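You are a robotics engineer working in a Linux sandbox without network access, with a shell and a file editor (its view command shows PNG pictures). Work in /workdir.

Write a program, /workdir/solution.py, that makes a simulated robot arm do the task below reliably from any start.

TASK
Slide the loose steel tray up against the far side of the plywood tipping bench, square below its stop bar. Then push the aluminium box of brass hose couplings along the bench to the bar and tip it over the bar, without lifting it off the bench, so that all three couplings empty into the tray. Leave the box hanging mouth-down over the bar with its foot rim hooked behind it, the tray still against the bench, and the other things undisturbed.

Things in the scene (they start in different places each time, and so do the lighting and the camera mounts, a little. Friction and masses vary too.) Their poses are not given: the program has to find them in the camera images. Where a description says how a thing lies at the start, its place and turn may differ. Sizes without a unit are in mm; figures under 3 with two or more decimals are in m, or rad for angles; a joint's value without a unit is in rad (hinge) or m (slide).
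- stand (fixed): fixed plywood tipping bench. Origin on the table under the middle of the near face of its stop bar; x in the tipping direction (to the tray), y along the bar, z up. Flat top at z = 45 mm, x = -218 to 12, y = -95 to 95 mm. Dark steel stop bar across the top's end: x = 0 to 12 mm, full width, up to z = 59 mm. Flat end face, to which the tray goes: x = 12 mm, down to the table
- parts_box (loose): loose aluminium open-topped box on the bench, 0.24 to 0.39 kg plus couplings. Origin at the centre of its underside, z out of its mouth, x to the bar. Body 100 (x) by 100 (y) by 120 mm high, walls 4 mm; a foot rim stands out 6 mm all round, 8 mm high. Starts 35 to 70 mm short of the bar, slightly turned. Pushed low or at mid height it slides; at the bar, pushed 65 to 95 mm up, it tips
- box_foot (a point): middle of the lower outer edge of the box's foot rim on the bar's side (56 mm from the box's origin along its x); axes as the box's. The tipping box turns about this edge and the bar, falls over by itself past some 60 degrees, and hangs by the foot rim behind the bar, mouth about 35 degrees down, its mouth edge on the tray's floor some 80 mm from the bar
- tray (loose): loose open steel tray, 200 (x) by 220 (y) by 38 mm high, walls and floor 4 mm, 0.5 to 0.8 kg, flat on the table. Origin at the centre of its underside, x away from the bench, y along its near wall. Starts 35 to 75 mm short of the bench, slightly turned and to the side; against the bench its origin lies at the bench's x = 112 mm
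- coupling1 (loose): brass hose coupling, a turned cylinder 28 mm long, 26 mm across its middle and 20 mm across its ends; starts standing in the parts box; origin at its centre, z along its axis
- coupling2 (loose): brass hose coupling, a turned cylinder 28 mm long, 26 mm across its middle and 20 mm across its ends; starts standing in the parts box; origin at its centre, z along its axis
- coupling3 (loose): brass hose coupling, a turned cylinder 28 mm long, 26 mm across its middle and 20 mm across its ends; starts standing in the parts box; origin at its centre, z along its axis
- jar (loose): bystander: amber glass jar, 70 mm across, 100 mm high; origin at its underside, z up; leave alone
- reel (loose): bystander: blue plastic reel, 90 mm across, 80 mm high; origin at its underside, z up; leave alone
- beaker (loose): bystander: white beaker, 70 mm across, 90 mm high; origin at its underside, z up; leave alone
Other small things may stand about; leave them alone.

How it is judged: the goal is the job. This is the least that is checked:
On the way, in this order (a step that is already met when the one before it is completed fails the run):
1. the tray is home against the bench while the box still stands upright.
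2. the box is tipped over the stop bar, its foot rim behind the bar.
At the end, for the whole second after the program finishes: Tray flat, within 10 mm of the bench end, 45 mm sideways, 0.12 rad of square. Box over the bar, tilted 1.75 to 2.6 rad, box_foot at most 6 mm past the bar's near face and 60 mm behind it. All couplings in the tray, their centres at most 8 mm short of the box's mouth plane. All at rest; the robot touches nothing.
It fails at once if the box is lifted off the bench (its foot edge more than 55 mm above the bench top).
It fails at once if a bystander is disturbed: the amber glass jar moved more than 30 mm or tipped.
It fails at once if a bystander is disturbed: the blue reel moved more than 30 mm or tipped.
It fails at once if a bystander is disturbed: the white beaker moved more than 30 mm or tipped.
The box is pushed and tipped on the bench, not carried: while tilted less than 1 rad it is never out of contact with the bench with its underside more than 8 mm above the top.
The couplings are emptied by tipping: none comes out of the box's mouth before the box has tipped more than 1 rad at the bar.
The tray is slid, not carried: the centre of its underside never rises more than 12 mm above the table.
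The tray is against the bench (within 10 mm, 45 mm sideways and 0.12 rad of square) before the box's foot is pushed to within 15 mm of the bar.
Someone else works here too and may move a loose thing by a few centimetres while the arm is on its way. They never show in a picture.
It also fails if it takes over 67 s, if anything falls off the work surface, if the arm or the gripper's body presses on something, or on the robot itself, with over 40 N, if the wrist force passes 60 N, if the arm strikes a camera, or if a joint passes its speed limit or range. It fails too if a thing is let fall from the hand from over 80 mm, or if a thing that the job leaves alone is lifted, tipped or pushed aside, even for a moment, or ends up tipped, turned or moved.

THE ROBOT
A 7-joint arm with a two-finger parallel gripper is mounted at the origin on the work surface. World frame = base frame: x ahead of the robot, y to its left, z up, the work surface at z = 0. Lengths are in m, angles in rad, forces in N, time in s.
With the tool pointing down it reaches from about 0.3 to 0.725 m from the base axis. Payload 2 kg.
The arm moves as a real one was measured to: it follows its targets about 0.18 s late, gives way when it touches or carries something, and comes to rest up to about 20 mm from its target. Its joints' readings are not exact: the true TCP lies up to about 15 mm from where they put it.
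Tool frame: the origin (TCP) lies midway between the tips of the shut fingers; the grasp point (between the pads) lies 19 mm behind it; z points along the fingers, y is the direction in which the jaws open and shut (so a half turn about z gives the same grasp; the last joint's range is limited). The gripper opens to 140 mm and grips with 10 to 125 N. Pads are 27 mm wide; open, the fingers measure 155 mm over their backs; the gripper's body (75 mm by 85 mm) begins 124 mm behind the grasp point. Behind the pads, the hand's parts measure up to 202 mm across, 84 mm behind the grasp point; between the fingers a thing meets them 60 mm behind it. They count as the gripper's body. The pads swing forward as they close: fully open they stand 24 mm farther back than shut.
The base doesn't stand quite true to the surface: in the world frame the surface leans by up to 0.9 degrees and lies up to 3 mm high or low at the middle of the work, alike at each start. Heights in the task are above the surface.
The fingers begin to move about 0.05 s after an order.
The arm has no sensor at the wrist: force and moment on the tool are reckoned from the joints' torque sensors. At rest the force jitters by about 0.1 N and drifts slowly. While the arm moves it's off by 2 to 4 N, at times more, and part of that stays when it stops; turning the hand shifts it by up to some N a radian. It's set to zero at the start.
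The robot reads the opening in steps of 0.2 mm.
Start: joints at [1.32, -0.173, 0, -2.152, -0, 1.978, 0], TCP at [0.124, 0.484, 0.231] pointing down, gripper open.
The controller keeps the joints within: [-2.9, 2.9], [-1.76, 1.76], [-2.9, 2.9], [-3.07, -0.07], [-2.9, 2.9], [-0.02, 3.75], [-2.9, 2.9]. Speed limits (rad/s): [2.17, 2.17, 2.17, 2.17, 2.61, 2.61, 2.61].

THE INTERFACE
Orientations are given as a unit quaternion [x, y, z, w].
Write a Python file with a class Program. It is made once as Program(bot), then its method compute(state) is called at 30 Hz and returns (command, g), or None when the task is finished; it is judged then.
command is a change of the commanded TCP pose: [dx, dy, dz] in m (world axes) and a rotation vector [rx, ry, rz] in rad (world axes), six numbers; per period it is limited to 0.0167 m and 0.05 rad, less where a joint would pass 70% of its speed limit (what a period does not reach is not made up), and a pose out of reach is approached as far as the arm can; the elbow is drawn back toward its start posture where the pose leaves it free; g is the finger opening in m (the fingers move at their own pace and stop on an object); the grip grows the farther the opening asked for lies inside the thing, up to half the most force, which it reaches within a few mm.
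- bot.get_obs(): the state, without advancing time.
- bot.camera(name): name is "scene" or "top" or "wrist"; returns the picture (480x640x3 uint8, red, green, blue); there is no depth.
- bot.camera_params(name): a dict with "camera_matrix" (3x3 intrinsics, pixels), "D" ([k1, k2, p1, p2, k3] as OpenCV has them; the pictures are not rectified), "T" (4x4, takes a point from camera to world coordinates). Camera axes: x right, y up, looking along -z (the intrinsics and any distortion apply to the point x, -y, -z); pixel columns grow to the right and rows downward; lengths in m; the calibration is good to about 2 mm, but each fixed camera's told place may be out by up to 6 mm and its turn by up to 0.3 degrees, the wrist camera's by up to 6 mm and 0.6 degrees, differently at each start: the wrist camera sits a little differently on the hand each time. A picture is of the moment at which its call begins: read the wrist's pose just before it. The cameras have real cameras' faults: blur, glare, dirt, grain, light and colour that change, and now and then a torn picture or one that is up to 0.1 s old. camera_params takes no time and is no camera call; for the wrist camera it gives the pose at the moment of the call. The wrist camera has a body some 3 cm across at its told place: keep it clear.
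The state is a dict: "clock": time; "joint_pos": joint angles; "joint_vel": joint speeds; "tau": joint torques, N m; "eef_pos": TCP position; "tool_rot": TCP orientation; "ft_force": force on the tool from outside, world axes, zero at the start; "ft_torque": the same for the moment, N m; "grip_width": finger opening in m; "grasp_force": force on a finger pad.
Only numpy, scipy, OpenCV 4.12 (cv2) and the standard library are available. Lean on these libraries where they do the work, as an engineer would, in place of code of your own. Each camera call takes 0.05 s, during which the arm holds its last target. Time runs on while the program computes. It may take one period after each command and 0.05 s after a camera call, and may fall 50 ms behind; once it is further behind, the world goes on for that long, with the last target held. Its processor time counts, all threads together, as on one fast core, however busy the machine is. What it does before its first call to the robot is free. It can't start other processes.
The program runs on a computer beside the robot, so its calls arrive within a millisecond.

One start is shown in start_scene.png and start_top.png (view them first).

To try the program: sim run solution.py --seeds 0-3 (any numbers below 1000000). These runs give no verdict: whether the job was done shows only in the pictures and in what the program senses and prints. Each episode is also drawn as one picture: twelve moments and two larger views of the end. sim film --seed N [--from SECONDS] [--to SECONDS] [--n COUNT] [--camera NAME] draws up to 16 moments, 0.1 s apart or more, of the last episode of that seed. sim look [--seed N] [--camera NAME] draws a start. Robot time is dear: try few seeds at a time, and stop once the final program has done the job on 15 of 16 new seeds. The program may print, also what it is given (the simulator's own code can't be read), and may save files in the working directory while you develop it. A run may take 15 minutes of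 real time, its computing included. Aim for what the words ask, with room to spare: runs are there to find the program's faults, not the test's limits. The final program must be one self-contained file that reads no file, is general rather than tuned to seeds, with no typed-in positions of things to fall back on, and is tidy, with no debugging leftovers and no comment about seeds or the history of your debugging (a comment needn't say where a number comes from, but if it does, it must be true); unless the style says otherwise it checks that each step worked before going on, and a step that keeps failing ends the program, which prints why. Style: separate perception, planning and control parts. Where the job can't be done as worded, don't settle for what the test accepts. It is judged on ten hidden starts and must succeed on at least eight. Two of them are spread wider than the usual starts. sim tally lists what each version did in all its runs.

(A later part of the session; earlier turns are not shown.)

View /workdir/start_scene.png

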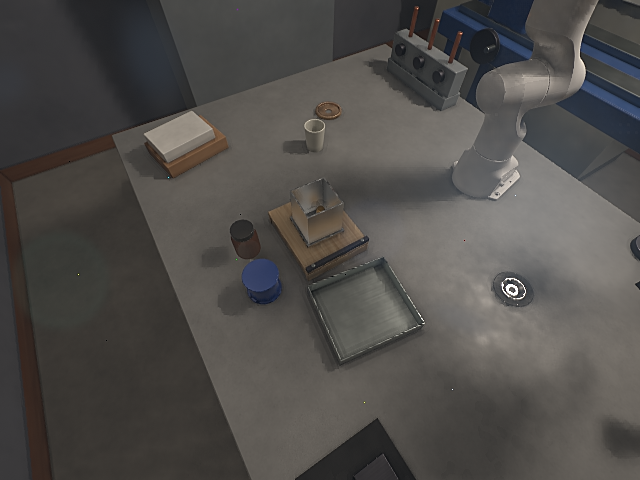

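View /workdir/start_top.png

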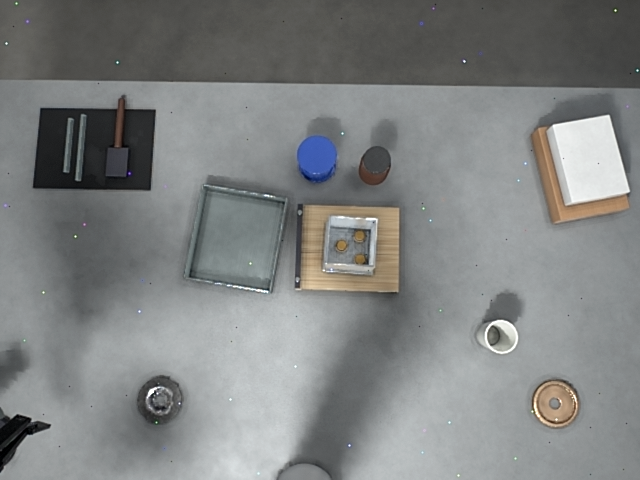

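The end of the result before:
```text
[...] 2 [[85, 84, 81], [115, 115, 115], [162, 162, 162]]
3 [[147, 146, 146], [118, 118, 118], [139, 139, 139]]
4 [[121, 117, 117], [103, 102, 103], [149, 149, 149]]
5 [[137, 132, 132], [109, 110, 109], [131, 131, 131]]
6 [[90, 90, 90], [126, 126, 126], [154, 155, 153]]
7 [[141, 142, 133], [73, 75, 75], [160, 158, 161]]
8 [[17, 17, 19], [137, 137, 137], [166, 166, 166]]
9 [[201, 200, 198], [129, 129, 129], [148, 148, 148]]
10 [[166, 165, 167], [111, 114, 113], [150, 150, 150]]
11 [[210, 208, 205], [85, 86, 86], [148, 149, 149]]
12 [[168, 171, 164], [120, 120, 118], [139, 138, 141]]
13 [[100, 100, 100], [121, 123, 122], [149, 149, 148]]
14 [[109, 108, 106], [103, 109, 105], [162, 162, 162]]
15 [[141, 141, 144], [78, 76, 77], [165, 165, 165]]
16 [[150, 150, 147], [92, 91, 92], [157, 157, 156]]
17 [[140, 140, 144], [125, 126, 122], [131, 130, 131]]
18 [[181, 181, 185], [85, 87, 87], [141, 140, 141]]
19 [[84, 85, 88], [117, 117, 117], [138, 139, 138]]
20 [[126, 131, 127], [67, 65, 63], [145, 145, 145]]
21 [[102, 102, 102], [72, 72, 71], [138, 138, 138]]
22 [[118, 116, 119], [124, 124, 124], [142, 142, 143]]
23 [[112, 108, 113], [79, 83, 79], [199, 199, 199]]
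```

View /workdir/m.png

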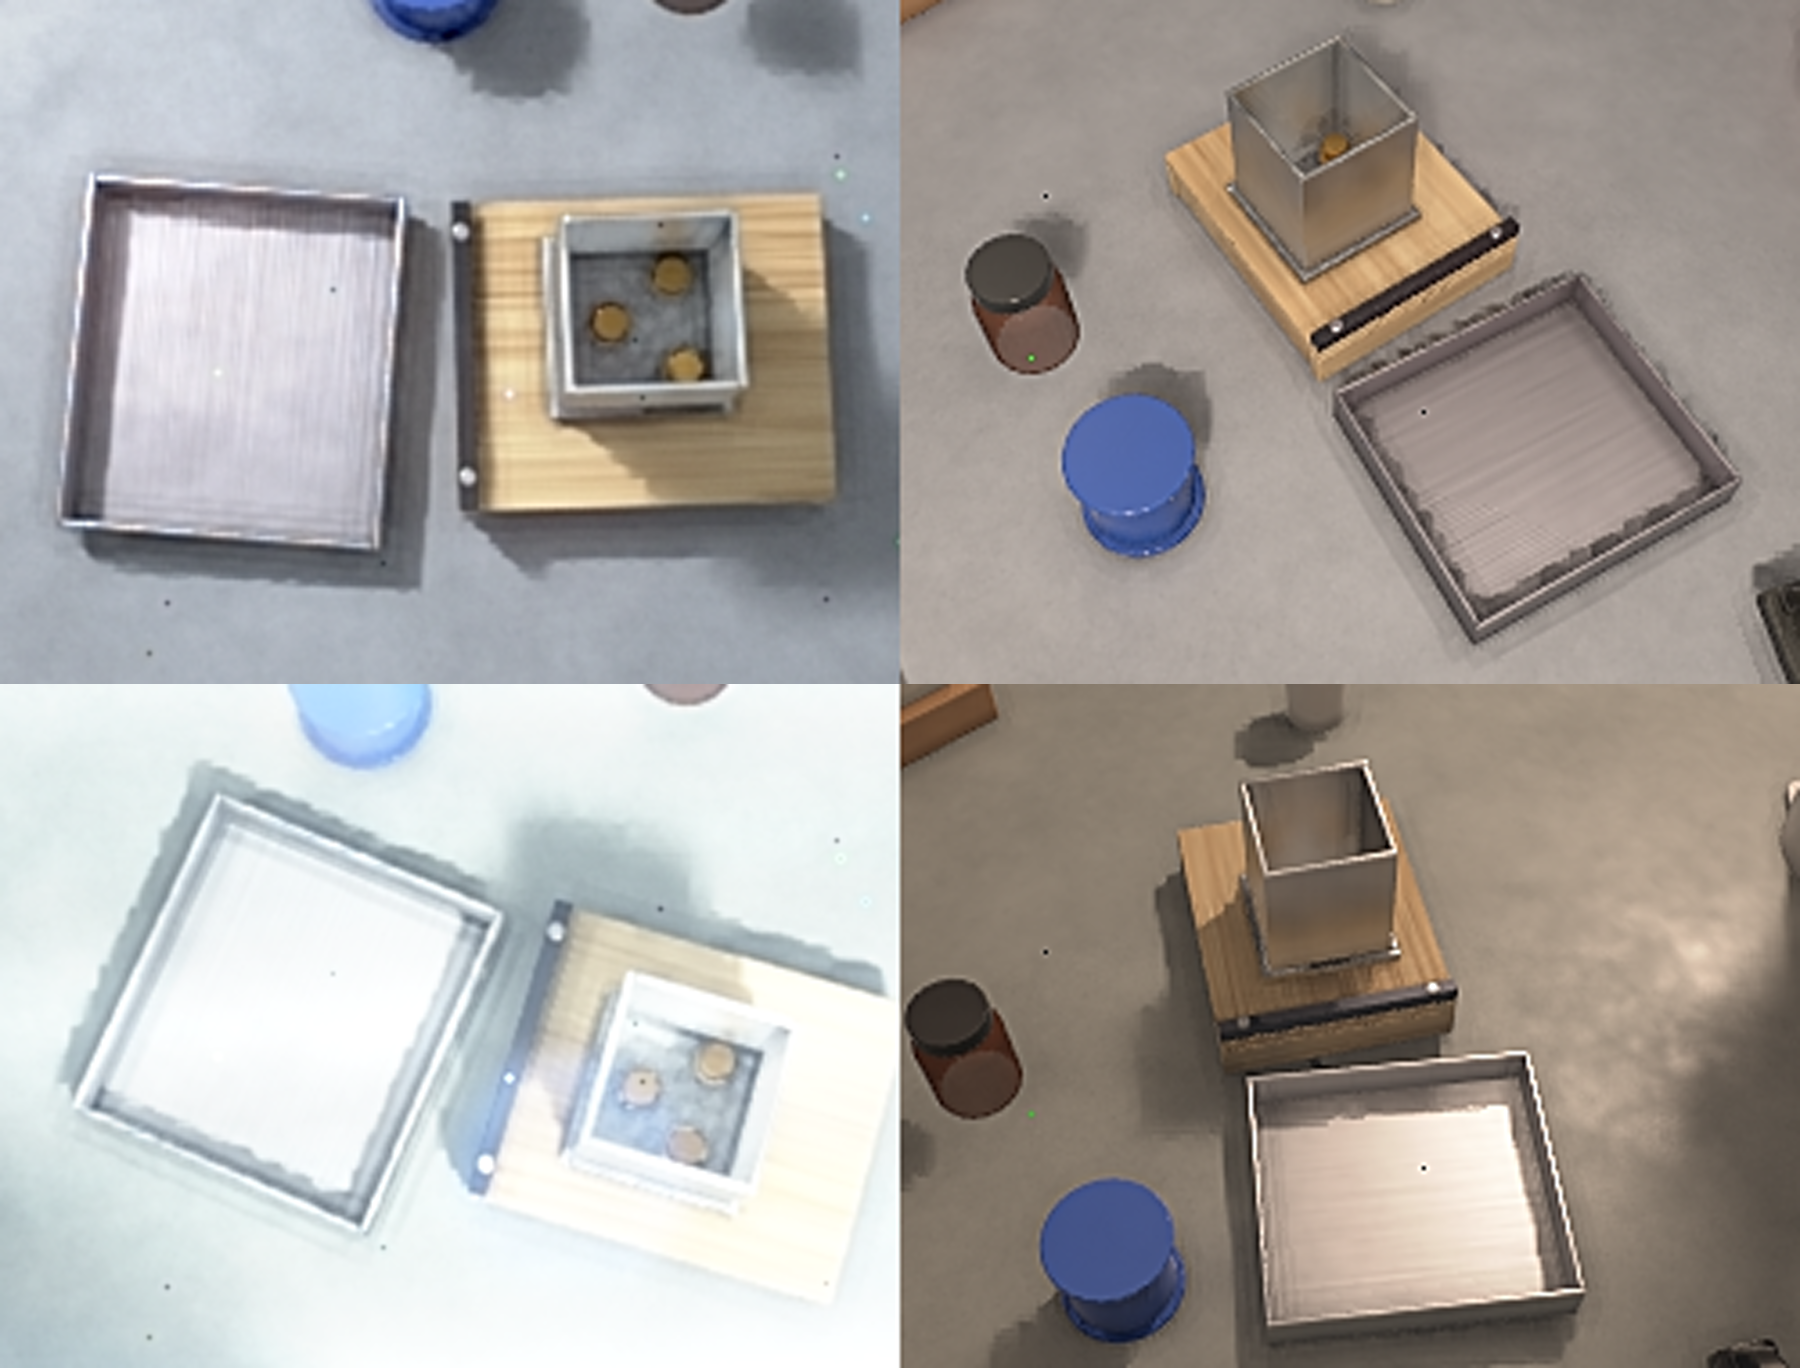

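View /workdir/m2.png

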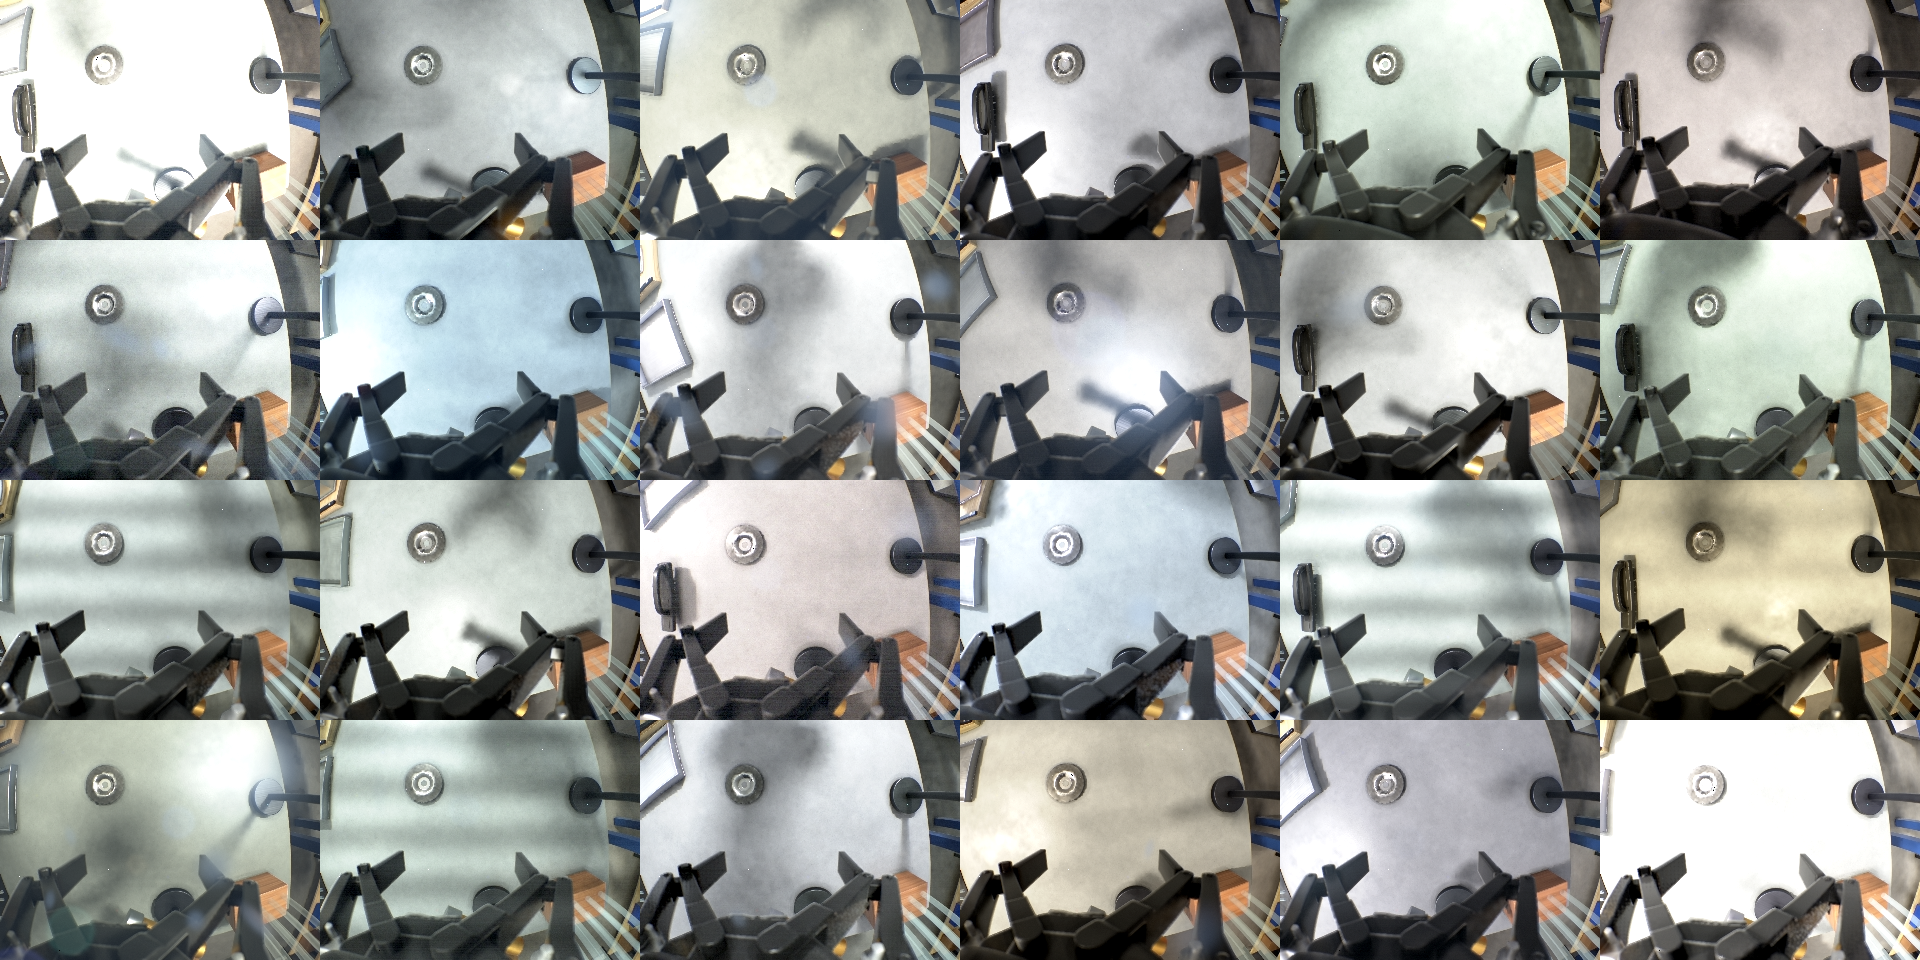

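```bash
cd /workdir; cat > p_head.py <<'E'
"""Slide the tray to the tipping bench, then push the parts box to the bar and tip it over.

Perception fits edge models of the bench, tray and box to the three cameras. Planning turns
those poses into hand poses, all in the bench's frame. Control moves the arm along them under
force guards. Program runs the steps and checks each one in the pictures.
"""
from collections import deque
from dataclasses import dataclass
from itertools import product

import cv2
import numpy as np
from scipy import ndimage
from scipy.spatial.transform import Rotation, Slerp

cv2.setNumThreads(1)

# Dimensions from the task, in m.
BENCH_TOP, BENCH_BACK, BENCH_HALF = 0.045, -0.218, 0.095
BAR_WIDTH, BAR_TOP = 0.012, 0.059
BOX_HALF, BOX_HEIGHT, FOOT_HALF, FOOT_HEIGHT = 0.050, 0.120, 0.056, 0.008
TRAY_HALF_X, TRAY_HALF_Y, TRAY_HEIGHT = 0.100, 0.110, 0.038
WALL = 0.004
TRAY_HOME_X = BAR_WIDTH + TRAY_HALF_X


class StepFailed(Exception):
    """A step cannot be completed; the message says why."""


def pose(x=0.0, y=0.0, z=0.0, yaw=0.0, pitch=0.0):
    """4x4 transform; a positive pitch leans the z axis toward x."""
    matrix = np.eye(4)
    matrix[:3, :3] = Rotation.from_euler("ZY", [yaw, pitch]).as_matrix()
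    matrix[:3, 3] = x, y, z
    return matrix


def yaw_of(matrix):
    return np.arctan2(-matrix[0, 1], matrix[1, 1])


def apply(matrix, points):
    return np.asarray(points) @ matrix[:3, :3].T + matrix[:3, 3]


E
cat > p_perc.py <<'E'
# ----------------------------------------------------------------------------- perception

def rectangle(x0, x1, y0, y1, z):
    corners = [(x0, y0, z), (x1, y0, z), (x1, y1, z), (x0, y1, z)]
    return list(zip(corners, corners[1:] + corners[:1]))


def centred(half_x, half_y, z):
    return rectangle(-half_x, half_x, -half_y, half_y, z)


def uprights(outline, top):
    return [(corner, (*corner[:2], top)) for corner, _ in outline]


def vessel_blocks(half_x, half_y, height):
    """Floor and four walls of an open-topped vessel, each as (low corner, high corner)."""
    return [((-half_x, -half_y, 0), (half_x, half_y, WALL)),
            ((-half_x, -half_y, 0), (WALL - half_x, half_y, height)),
            ((half_x - WALL, -half_y, 0), (half_x, half_y, height)),
            ((-half_x, -half_y, 0), (half_x, WALL - half_y, height)),
            ((-half_x, half_y - WALL, 0), (half_x, half_y, height))]


class Model:
    """A thing's edges as weighted sample points, and the solid blocks that hide edges."""

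    def __init__(self, edge_groups, blocks, spacing):
        points, tangents, weights = [], [], []
        for weight, edges in edge_groups:
            for start, end in np.array(edges, float):
                length = np.linalg.norm(end - start)
                count = max(1, round(length / spacing))
                points += [start + (end - start) * (i + 0.5) / count for i in range(count)]
                tangents += [(end - start) / length] * count
                weights += [weight] * count
        self.points, self.tangents, self.weights = map(np.array, (points, tangents, weights))
        self.blocks = np.array(blocks, float)

    def hides(self, placed, eye, points):
        """Which points this thing, at pose `placed`, hides from `eye`."""
        inverse = np.linalg.inv(placed)
        points = apply(inverse, points)[:, None]
        ray = apply(inverse, eye) - points + 1e-9
        low = (self.blocks[:, 0] + 3e-4 - points) / ray
        high = (self.blocks[:, 1] - 3e-4 - points) / ray
        enter, leave = np.minimum(low, high).max(2), np.maximum(low, high).min(2)
        return ((enter < leave) & (leave > 0) & (enter < 1)).any(1)


BENCH = Model(
    [(1.0, rectangle(BENCH_BACK, 0, -BENCH_HALF, BENCH_HALF, BENCH_TOP)),
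     (1.0, rectangle(0, BAR_WIDTH, -BENCH_HALF, BENCH_HALF, BAR_TOP)),
     (1.0, [((BAR_WIDTH, -BENCH_HALF, BENCH_TOP), (BAR_WIDTH, BENCH_HALF, BENCH_TOP))]),
     (0.6, rectangle(BENCH_BACK, BAR_WIDTH, -BENCH_HALF, BENCH_HALF, 0)),
     (0.6, uprights(rectangle(BENCH_BACK, BAR_WIDTH, -BENCH_HALF, BENCH_HALF, 0), BENCH_TOP))],
    [((BENCH_BACK, -BENCH_HALF, 0), (BAR_WIDTH, BENCH_HALF, BENCH_TOP)),
     ((0, -BENCH_HALF, 0), (BAR_WIDTH, BENCH_HALF, BAR_TOP))], 0.008)
TRAY = Model(
    [(1.0, centred(TRAY_HALF_X, TRAY_HALF_Y, TRAY_HEIGHT)),
     (1.0, centred(TRAY_HALF_X - WALL, TRAY_HALF_Y - WALL, TRAY_HEIGHT)),
     (0.5, centred(TRAY_HALF_X - WALL, TRAY_HALF_Y - WALL, WALL)),
     (0.5, centred(TRAY_HALF_X, TRAY_HALF_Y, 0)),
     (0.5, uprights(centred(TRAY_HALF_X, TRAY_HALF_Y, 0), TRAY_HEIGHT))],
    vessel_blocks(TRAY_HALF_X, TRAY_HALF_Y, TRAY_HEIGHT), 0.011)
BOX = Model(
    [(1.0, centred(BOX_HALF, BOX_HALF, BOX_HEIGHT)),
     (1.0, centred(BOX_HALF - WALL, BOX_HALF - WALL, BOX_HEIGHT)),
     (0.5, centred(BOX_HALF - WALL, BOX_HALF - WALL, WALL)),
     (0.7, centred(FOOT_HALF, FOOT_HALF, 0)),
     (0.7, centred(FOOT_HALF, FOOT_HALF, FOOT_HEIGHT)),
     (0.7, uprights(centred(BOX_HALF, BOX_HALF, FOOT_HEIGHT), BOX_HEIGHT))],
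    vessel_blocks(BOX_HALF, BOX_HALF, BOX_HEIGHT)
    + [((-FOOT_HALF, -FOOT_HALF, 0), (FOOT_HALF, FOOT_HALF, WALL))], 0.007)


class View:
    """One camera's undistorted picture, with a map of its edges' direction and strength."""

    def __init__(self, frames, params, usable_rows=None):
        picture = np.mean(frames, axis=0, dtype=np.float32)
        usable = np.ones(picture.shape[:2], np.uint8)
        if usable_rows:
            usable[usable_rows:] = 0
        margin = int(abs(params["D"][0]) * 400)
        self.size = (picture.shape[1] + 2 * margin, picture.shape[0] + 2 * margin)
        self.intrinsics = params["camera_matrix"] + margin * np.outer([1, 1, 0], [0, 0, 1])
        maps = cv2.initUndistortRectifyMap(params["camera_matrix"], params["D"], None,
                                           self.intrinsics, self.size, cv2.CV_32FC1)
        self.picture = cv2.remap(picture, *maps, cv2.INTER_LINEAR)
        self.usable = cv2.erode(cv2.remap(usable, *maps, cv2.INTER_NEAREST), np.ones((7, 7)))
        self.told_pose = params["T"] @ np.diag([1.0, -1.0, -1.0, 1.0])
        self.pose = self.told_pose
        self.edges = self._edge_field()
        self.soft_edges = cv2.GaussianBlur(self.edges, (0, 0), 1.3)

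    def _edge_field(self):
        """Doubled-angle colour gradient, scaled by local contrast so that exposure drops out."""
        smooth = cv2.GaussianBlur(np.sqrt(self.picture + 2), (0, 0), 0.6)
        gx, gy = (cv2.Scharr(smooth, cv2.CV_32F, *order) for order in ((1, 0), (0, 1)))
        xx, yy, xy = (cv2.transform(a * b, np.ones((1, 3))) * self.usable
                      for a, b in ((gx, gx), (gy, gy), (gx, gy)))
        strength = np.sqrt(xx + yy) + 1e-6
        grain = np.median(strength[::4, ::4][self.usable[::4, ::4] > 0])
        scale = strength * (0.5 * strength + cv2.blur(strength, (11, 11)) + 2 * grain + 1)
        return cv2.merge([(xx - yy) / scale, 2 * xy / scale])

    def seen_from(self, frame):
        """Work from now on in a frame whose pose this camera sees as `frame`."""
        self.pose = np.linalg.inv(frame) @ self.told_pose
        return self

    def rays(self, points):
        """Homogeneous pixel coordinates."""
        return (points - self.pose[:3, 3]) @ self.pose[:3, :3] @ self.intrinsics.T

    def pixels(self, points):
        rays = self.rays(points)
        return (rays[..., :2] / rays[..., 2:]).astype(np.float32)

    def sample(self, image, points):
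        """Values of `image` where a 2-D array of points appears."""
        return cv2.remap(image, self.pixels(points), None, cv2.INTER_LINEAR)

    def visible_edges(self, things, others=()):
        """Points, tangents and weights of the edges of `things` that this camera can see."""
        points = np.vstack([apply(placed, model.points) for model, placed in things])
        tangents = np.vstack([model.tangents @ placed[:3, :3].T for model, placed in things])
        weights = np.hstack([model.weights for model, _ in things])
        seen = (self.rays(points)[:, 2] > 0.05) & (self.sample(self.usable, points[None])[0] > 0)
        for model, placed in (*things, *others):
            seen &= ~model.hides(placed, self.pose[:3, 3], points)
        return points[seen], tangents[seen], weights[seen]

    def support(self, field, points, tangents, weights, shifts):
        """Summed agreement of the picture's edges with the given ones, for each shift."""
        if not len(points):
            return np.zeros(len(shifts))
        along = self.pixels(points + 0.002 * tangents) - self.pixels(points)
        angle = 2 * np.arctan2(along[:, 1], along[:, 0])
        wanted = -weights[:, None] * np.c_[np.cos(angle), np.sin(angle)]
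        base = self.rays(points).T.astype(np.float32)
        moved = (shifts @ self.pose[:3, :3] @ self.intrinsics.T).T.astype(np.float32)
        u, v, depth = (a[None] + b[:, None] for a, b in zip(base, moved))
        found = cv2.remap(field, u / depth, v / depth, cv2.INTER_LINEAR)
        return found.reshape(len(shifts), -1) @ wanted.astype(np.float32).ravel()


@dataclass
class Fit:
    """A found pose; `quality` is the mean edge agreement, about 0 where nothing matches."""
    pose: np.ndarray
    quality: float


def grid_search(views, parts, guess, others, reach, step, turn, turn_step, coarse):
    """Best poses, best first, of a rigid group of parts on a grid of shifts and turns."""
    def ticks(half, pitch):
        count = round(half / pitch)
        return np.arange(-count, count + 1) * pitch

    axes = [ticks(half, step) for half in reach]
    shifts = np.array(list(product(*axes)))
    turns = [pose(yaw=angle)[:3, :3] for angle in ticks(turn, turn_step)]
    centre = guess[:3, 3]
    scores, total = np.zeros((len(turns), len(shifts))), 1e-6
    for view in views:
        edges = view.visible_edges([(model, guess @ placed) for model, placed in parts], others)
        points, tangents, weights = (a[::2] for a in edges) if coarse else edges
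        total += weights.sum()
        field = view.soft_edges if coarse else view.edges
        for row, turned in zip(scores, turns):
            row += view.support(field, (points - centre) @ turned.T + centre,
                                tangents @ turned.T, weights, shifts)
    cube = scores.reshape(len(turns), *map(len, axes))
    peaks = np.flatnonzero(cube == ndimage.maximum_filter(cube, 3))
    fits = []
    for peak in peaks[np.argsort(-scores.flat[peaks])[:3]]:
        row, column = divmod(peak, len(shifts))
        found = guess.copy()
        found[:3, :3] = turns[row] @ guess[:3, :3]
        found[:3, 3] += shifts[column]
        fits.append(Fit(found, scores.flat[peak] / total))
    return fits


def best(fits):
    return max(fits, key=lambda fit: fit.quality)


def locate(views, parts, guess, reach, turn, others=()):
    """Search within `reach` (x, y, z) and `turn` of `guess`, then refine the best matches."""
    free = np.array(reach) > 0

    def refine(fit, step, turn_step):
        return grid_search(views, parts, fit.pose, others, 3 * step * free, step,
                           3 * turn_step, turn_step, False)[0]

    rough = grid_search(views, parts, guess, others, reach, 0.005, turn, 0.04, True)
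    return refine(best(refine(fit, 0.0015, 0.012) for fit in rough), 0.0005, 0.004)


def alone(model):
    return [(model, np.eye(4))]


def warmth(view):
    """How much more yellow than the table each pixel is."""
    red, green, blue = cv2.split(np.log(cv2.blur(view.picture, (3, 3)) + 4))
    warm = (red + green) / 2 - blue
    return warm - np.median(warm[::4, ::4])


def plywood_patches(views):
    """Centres of the most plywood-coloured, bench-sized patches within the arm's reach."""
    cell = 0.01
    x, y = np.meshgrid(np.arange(0.1, 0.9, cell), np.arange(-0.7, 0.7, cell))
    plane = np.dstack([x, y, np.full_like(x, BENCH_TOP)])
    score = 0
    for view in views:
        warm = np.maximum(view.sample(warmth(view), plane), 0)
        score += np.minimum(warm / (np.percentile(warm, 98) + 0.02), 1)
    score = cv2.GaussianBlur(score, (0, 0), 0.06 / cell)
    peaks = (score == ndimage.maximum_filter(score, 9)) & (np.hypot(x, y) < 0.8)
    return plane[peaks][np.argsort(-score[peaks])][:2, :2]
E
cat > p_scene.py <<'E'


class Scene:
    """Where things are. Tray and box poses are kept in the bench's frame.

    Each camera is registered to the bench, which cancels most of its mounting error. The wrist
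    camera's registration, `bench_for_arm`, also cancels the error of the joint readings.
    """
    FIXED = ("top", "scene")
    MIN_QUALITY = 0.15

    def __init__(self, bot):
        self.bot = bot
        self.bench_seen_by = {}
        self.bench_for_arm = self.tray = self.box = None

    def _view(self, name, frames=2):
        params = self.bot.camera_params(name)
        pictures = [self.bot.camera(name) for _ in range(frames)]
        return View(pictures, params, usable_rows=None if name in self.FIXED else 262)

    def _fixed_views(self):
        return [self._view(name).seen_from(self.bench_seen_by[name]) for name in self.FIXED]

    def _require(self, fit, name):
        if fit.quality < self.MIN_QUALITY:
            raise StepFailed(f"cannot see the {name} (edge match {fit.quality:.2f})")
        return fit.pose

    def survey(self):
        """Find bench, tray and box with no earlier knowledge of where they are."""
        views = [self._view(name, 3) for name in self.FIXED]
        for centre in plywood_patches(views):
            layouts = [self._layout(views, bench) for bench in self._bench_guesses(views, centre)]
            quality, benches, tray, box = max(layouts, key=lambda layout: layout[0])
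            if quality > self.MIN_QUALITY:
                break
        else:
            raise StepFailed("cannot find the bench with the tray and the box")
        self.bench_seen_by = dict(zip(self.FIXED, benches))
        self.tray, self.box = tray, box
        self.bench_for_arm = benches[0].copy()
        self.bench_for_arm[:3, 3] = np.mean([bench[:3, 3] for bench in benches], axis=0)

    @staticmethod
    def _bench_guesses(views, centre):
        """The two most likely bench poses around a patch of plywood."""
        from_middle = pose(x=-BENCH_BACK / 2)
        fits = []
        for view in views:
            view.seen_from(np.eye(4))
        for yaw in np.arange(8) * np.pi / 4:
            fits += grid_search(views, [(BENCH, from_middle)], pose(*centre, yaw=yaw), (),
                                (0.048, 0.048, 0), 0.006, np.pi / 8, 0.05, True)[:1]
        fits.sort(key=lambda fit: -fit.quality)
        return [fit.pose @ from_middle for fit in fits[:2]]

    @staticmethod
    def _layout(views, guess):
        """Register each camera to a guessed bench and find the tray and the box beside it."""
        box = pose(-0.11, 0, BENCH_TOP)
        benches = []
        for view in views:
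            view.seen_from(guess)
            fit = locate([view], alone(BENCH), np.eye(4), (0.025, 0.025, 0), 0.08, [(BOX, box)])
            benches.append(guess @ fit.pose)
            view.seen_from(benches[-1])
        fixed = alone(BENCH)
        box = locate(views, alone(BOX), box, (0.06, 0.06, 0), 0.4, fixed)
        tray = locate(views, alone(TRAY), pose(TRAY_HOME_X + 0.055), (0.07, 0.1, 0), 0.44, fixed)
        parts = [*fixed, (TRAY, tray.pose), (BOX, box.pose)]
        qualities = [box.quality, tray.quality]
        for i, view in enumerate(views):
            fit = locate([view], parts, np.eye(4), (0.01, 0.01, 0), 0)
            benches[i] = benches[i] @ fit.pose
            qualities.append(fit.quality)
        print(np.round(qualities,2))
        return np.mean(qualities), benches, tray.pose, box.pose
E
cat > off.py <<'E'
import pickle,cv2,numpy as np,time,sys
exec(open('p_head.py').read()+open('p_perc.py').read()+open('p_scene.py').read())
class Bot:
    def __init__(s,d): s.d=d; s.i=0
    def camera(s,n): s.i+=1; return s.d[n][s.i%len(s.d[n])]
    def camera_params(s,n): return s.d[n+'_p']
def draw(v,parts,half=(110,80),k=2.1,c=(0.02,0,0.04)):
    im=v.picture; im=np.clip(im*200/np.percentile(im,97),0,255).astype('u1')
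    cu,cv=v.pixels(np.array(c)); M=np.array([[k,0,k*(half[0]-cu)],[0,k,k*(half[1]-cv)]])
    im=cv2.warpAffine(im,M,(int(2*half[0]*k),int(2*half[1]*k)))
    p=v.pixels(v.visible_edges(parts)[0])@M[:,:2].T+M[:,2]
    for q in p: cv2.circle(im,tuple(int(round(a)) for a in q),1,(255,0,0),-1)
    return im[...,::-1].copy()
if __name__=='__main__':
  ims=[]
  for i in range(24):
    sc=Scene(Bot(pickle.load(open(f'data/s{i}.pkl','rb')))); t=time.time(); sc.survey(); t=time.time()-t
    f=lambda T:(np.round(T[:2,3]*1000,1).tolist(),round(float(yaw_of(T)),3))
    vs=sc._fixed_views()
    print(i,round(t,2),'bench',f(sc.bench_seen_by['top']),f(sc.bench_seen_by['scene']),'tray',f(sc.tray),'box',f(sc.box))
    for v in vs:
        a=locate([v],alone(TRAY),sc.tray,(.03,.03,0),.1,alone(BENCH)); b=locate([v],alone(BOX),sc.box,(.03,.03,0),.1,alone(BENCH))
        print('      ',f(np.linalg.inv(sc.tray)@a.pose),round(a.quality,2),f(np.linalg.inv(sc.box)@b.pose),round(b.quality,2))
    ims.append(np.hstack([draw(v,[*alone(BENCH),(TRAY,sc.tray),(BOX,sc.box)],half=(130,100),k=1.8) for v in vs]))
  for j in range(3): cv2.imwrite(f'o{j}.png',np.vstack([np.hstack(ims[j*8+i*2:j*8+i*2+2]) for i in range(4)]))
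E
OMP_NUM_THREADS=1 OPENBLAS_NUM_THREADS=1 python3 off.py
```

```text
[0.55 0.58 0.71 0.56]
[0.56 0.58 0.71 0.56]
0 0.91 bench ([485.2, -33.3], 1.253) ([473.9, -37.2], 1.253) tray ([181.0, 17.5], 0.072) box ([-107.0, 17.0], -0.144)
       ([0.0, 0.0], -0.0) 0.68 ([-0.4, -0.6], 0.0) 0.65
       ([-0.2, -3.0], 0.004) 0.54 ([2.0, 0.3], -0.016) 0.47
[0.64 0.56 0.62 0.67]
[0.5  0.11 0.35 0.48]
1 0.86 bench ([591.5, 82.7], 1.855) ([597.8, 75.7], 1.859) tray ([160.5, -2.5], -0.032) box ([-106.0, -18.0], 0.016)
       ([0.5, 0.0], 0.004) 0.55 ([-0.5, -0.5], -0.0) 0.62
       ([-0.5, -0.5], 0.0) 0.59 ([0.0, 0.5], -0.004) 0.67
[0.62 0.65 0.66 0.74]
[0.5  0.09 0.39 0.49]
2 0.83 bench ([520.5, 27.2], 1.305) ([512.9, 31.7], 1.305) tray ([170.5, 10.0], -0.128) box ([-116.0, 6.5], -0.096)
       ([3.0, 0.4], 0.004) 0.6 ([-0.0, 0.5], 0.0) 0.54
       ([0.6, -0.4], 0.0) 0.71 ([0.0, 0.0], 0.0) 0.7
[0.61 0.69 0.71 0.66]
[0.47 0.11 0.39 0.44]
3 0.61 bench ([508.0, -22.1], 1.621) ([508.8, -17.5], 1.617) tray ([152.0, -0.5], -0.1) box ([-100.0, -15.0], 0.012)
       ([-3.0, 0.2], -0.004) 0.74 ([0.0, 0.0], -0.0) 0.61
       ([-0.4, -0.5], -0.0) 0.64 ([1.0, -0.5], -0.008) 0.63
[0.64 0.57 0.65 0.67]
[0.52 0.12 0.5  0.44]
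4 0.75 bench ([613.9, -92.7], 1.291) ([615.5, -94.3], 1.299) tray ([175.5, -4.5], -0.092) box ([-95.5, 1.5], -0.008)
       ([-4.9, 4.6], -0.0) 0.54 ([-0.5, -0.5], 0.004) 0.68
       ([-2.0, -0.2], 0.016) 0.63 ([1.5, -0.5], 0.0) 0.63
[0.57 0.59 0.65 0.64]
[0.45 0.1  0.43 0.39]
5 0.83 bench ([611.2, -34.8], 1.429) ([613.3, -37.6], 1.433) tray ([150.5, -4.5], -0.136) box ([-124.0, 20.5], -0.084)
       ([-5.0, -0.2], -0.004) 0.63 ([0.0, 0.0], 0.0) 0.6
       ([-0.1, -3.0], 0.004) 0.59 ([1.0, -0.4], 0.008) 0.53
[0.6  0.45 0.61 0.57]
[0.46 0.11 0.35 0.45]
6 0.59 bench ([604.6, -151.6], 1.491) ([609.8, -149.6], 1.487) tray ([186.5, 7.0], -0.044) box ([-102.5, -14.5], 0.112)
       ([-0.0, 0.0], -0.0) 0.48 ([0.1, 0.5], -0.004) 0.64
       ([15.7, -4.8], -0.0) 0.47 ([2.3, -1.8], -0.012) 0.6
[0.64 0.67 0.71 0.71]
[0.5  0.1  0.49 0.44]
7 0.66 bench ([612.6, 43.2], 1.395) ([609.7, 46.3], 1.391) tray ([159.5, 15.0], 0.1) box ([-97.5, -1.0], -0.068)
       ([-1.5, -0.3], 0.0) 0.71 ([0.5, 0.0], 0.004) 0.66
       ([4.0, 0.1], -0.004) 0.7 ([-1.0, -0.6], 0.008) 0.64
[0.66 0.66 0.72 0.65]
[0.63 0.1  0.5  0.44]
8 0.74 bench ([547.5, 172.7], 1.751) ([549.6, 172.1], 1.751) tray ([182.5, -4.0], -0.036) box ([-122.0, -1.0], -0.068)
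       ([0.0, -0.0], -0.0) 0.7 ([-0.5, -0.0], -0.0) 0.68
       ([-0.5, -1.0], 0.004) 0.67 ([0.5, 0.5], -0.0) 0.64
[0.52 0.63 0.6  0.68]
[0.39 0.13 0.37 0.4 ]
9 0.73 bench ([583.9, 15.2], 1.747) ([573.9, 16.7], 1.743) tray ([176.5, 17.0], 0.128) box ([-125.0, -2.0], -0.128)
       ([-3.2, 2.9], -0.004) 0.62 ([-0.1, 0.5], -0.008) 0.44
       ([-0.1, -0.5], 0.004) 0.69 ([0.5, 0.1], 0.008) 0.6
[0.58 0.66 0.7  0.69]
[0.49 0.09 0.45 0.43]
10 0.67 bench ([621.3, -107.0], 1.337) ([623.4, -102.4], 1.337) tray ([168.5, -13.5], 0.108) box ([-111.0, 18.0], -0.036)
       ([-1.0, 0.1], -0.0) 0.69 ([-0.0, 0.0], -0.004) 0.6
       ([0.6, -3.6], -0.004) 0.72 ([0.5, 0.0], -0.0) 0.58
[0.56 0.71 0.62 0.72]
[0.48 0.07 0.3  0.46]
11 0.55 bench ([514.1, -60.2], 1.267) ([517.3, -61.7], 1.267) tray ([153.5, 18.0], -0.108) box ([-92.5, 4.0], 0.008)
       ([-0.5, -0.1], 0.0) 0.66 ([-0.0, -1.0], -0.004) 0.5
       ([0.6, -0.4], 0.004) 0.8 ([2.0, 0.5], -0.0) 0.68
[0.61 0.67 0.69 0.7 ]
[0.5  0.08 0.39 0.51]
12 1.05 bench ([585.9, 108.4], 1.359) ([585.4, 106.0], 1.351) tray ([162.0, -9.5], -0.112) box ([-95.0, 13.5], 0.02)
       ([0.1, -0.5], -0.0) 0.7 ([0.0, 1.5], -0.004) 0.55
       ([-1.5, -0.2], 0.008) 0.68 ([0.0, 0.0], 0.004) 0.71
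[0.52 0.57 0.57 0.64]
[0.48 0.1  0.36 0.46]
13 0.6 bench ([539.0, 92.4], 1.429) ([532.7, 90.8], 1.417) tray ([156.5, 14.0], -0.148) box ([-91.0, 20.5], 0.088)
       ([-1.1, 0.8], -0.012) 0.64 ([0.5, -0.0], -0.016) 0.55
       ([-4.6, 0.3], 0.0) 0.67 ([-1.9, 0.7], -0.0) 0.68
[0.56 0.6  0.69 0.53]
[0.42 0.18 0.42 0.32]
14 0.73 bench ([465.5, -118.0], 1.801) ([468.2, -116.2], 1.801) tray ([173.0, 2.0], 0.068) box ([-109.0, 2.5], -0.124)
       ([0.3, 4.0], 0.0) 0.72 ([0.0, 0.0], 0.004) 0.61
       ([-0.6, -1.0], 0.0) 0.5 ([0.5, 0.1], -0.008) 0.51
[0.64 0.63 0.72 0.65]
[0.51 0.07 0.46 0.44]
15 0.86 bench ([508.9, 128.5], 1.279) ([509.2, 125.9], 1.271) tray ([171.0, -10.0], -0.044) box ([-109.5, 19.5], 0.104)
       ([0.5, -0.5], 0.0) 0.71 ([-0.1, -0.5], 0.0) 0.65
       ([-0.4, -1.5], -0.004) 0.68 ([0.5, -0.1], 0.004) 0.64
[0.64 0.67 0.65 0.67]
[0.63 0.13 0.46 0.44]
16 0.59 bench ([549.6, -154.8], 1.467) ([555.1, -140.8], 1.471) tray ([171.0, -18.5], 0.104) box ([-124.0, 12.0], 0.064)
       ([1.0, -0.1], 0.012) 0.69 ([-0.5, 0.0], 0.004) 0.62
       ([-1.5, -0.3], 0.008) 0.68 ([3.5, -0.2], -0.008) 0.68
[0.59 0.64 0.68 0.67]
[0.46 0.15 0.35 0.36]
17 0.61 bench ([548.3, -159.8], 1.487) ([560.4, -164.5], 1.483) tray ([156.0, -4.0], 0.036) box ([-99.5, -18.5], 0.028)
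       ([-0.2, -6.0], 0.0) 0.66 ([0.0, 0.0], 0.0) 0.6
       ([-0.0, -0.5], 0.004) 0.68 ([1.0, -0.0], 0.0) 0.64
[0.53 0.54 0.65 0.63]
[0.45 0.08 0.44 0.43]
18 0.87 bench ([550.4, 64.7], 1.297) ([550.0, 65.4], 1.297) tray ([185.0, 4.0], 0.02) box ([-109.5, -15.0], 0.08)
       ([-0.1, -4.5], 0.004) 0.56 ([0.0, 0.5], 0.0) 0.53
       ([5.0, -0.6], 0.012) 0.59 ([1.0, -0.1], -0.004) 0.55
[0.64 0.67 0.74 0.69]
[0.51 0.07 0.45 0.46]
19 0.7 bench ([584.5, 53.5], 1.295) ([578.0, 49.3], 1.283) tray ([159.5, 7.5], 0.016) box ([-116.0, 16.5], -0.02)
       ([0.0, -0.0], -0.008) 0.71 ([-0.0, 0.5], 0.0) 0.68
       ([-0.0, -0.5], 0.004) 0.67 ([0.5, 0.0], 0.012) 0.66
[0.65 0.73 0.72 0.71]
[0.63 0.03 0.52 0.44]
20 0.72 bench ([471.0, 1.0], 1.587) ([470.5, 1.0], 1.579) tray ([164.0, -17.0], 0.144) box ([-102.0, -1.0], -0.06)
       ([0.0, -0.0], -0.0) 0.73 ([-0.5, -0.0], -0.004) 0.62
       ([-0.5, 0.1], 0.004) 0.75 ([0.0, 0.0], 0.0) 0.71
[0.6  0.66 0.7  0.69]
[0.46 0.14 0.45 0.5 ]
21 0.88 bench ([562.5, -22.8], 1.309) ([555.7, -29.3], 1.305) tray ([174.0, 20.0], -0.116) box ([-92.0, 8.0], 0.048)
       ([-1.4, -1.2], -0.004) 0.71 ([0.0, -0.0], 0.0) 0.58
       ([-0.0, 0.0], 0.004) 0.64 ([0.5, -1.0], -0.004) 0.64
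[0.64 0.69 0.73 0.68]
[0.47 0.1  0.46 0.45]
22 0.9 bench ([550.2, 45.4], 1.663) ([545.1, 51.4], 1.667) tray ([168.5, 20.5], 0.104) box ([-123.0, 3.5], -0.128)
       ([-0.5, -0.4], -0.004) 0.72 ([-0.1, 0.5], 0.008) 0.67
       ([0.5, -0.1], -0.004) 0.68 ([1.1, -0.9], -0.012) 0.64
[0.67 0.67 0.72 0.76]
[0.5  0.1  0.53 0.47]
23 0.67 bench ([608.8, 52.1], 1.321) ([603.1, 58.2], 1.321) tray ([173.5, 13.5], -0.084) box ([-101.0, -1.0], -0.04)
       ([-1.7, 2.9], -0.004) 0.67 ([0.5, 0.5], -0.012) 0.7
       ([0.0, 0.0], 0.0) 0.73 ([0.5, -0.5], 0.0) 0.65
```

View /workdir/o0.png

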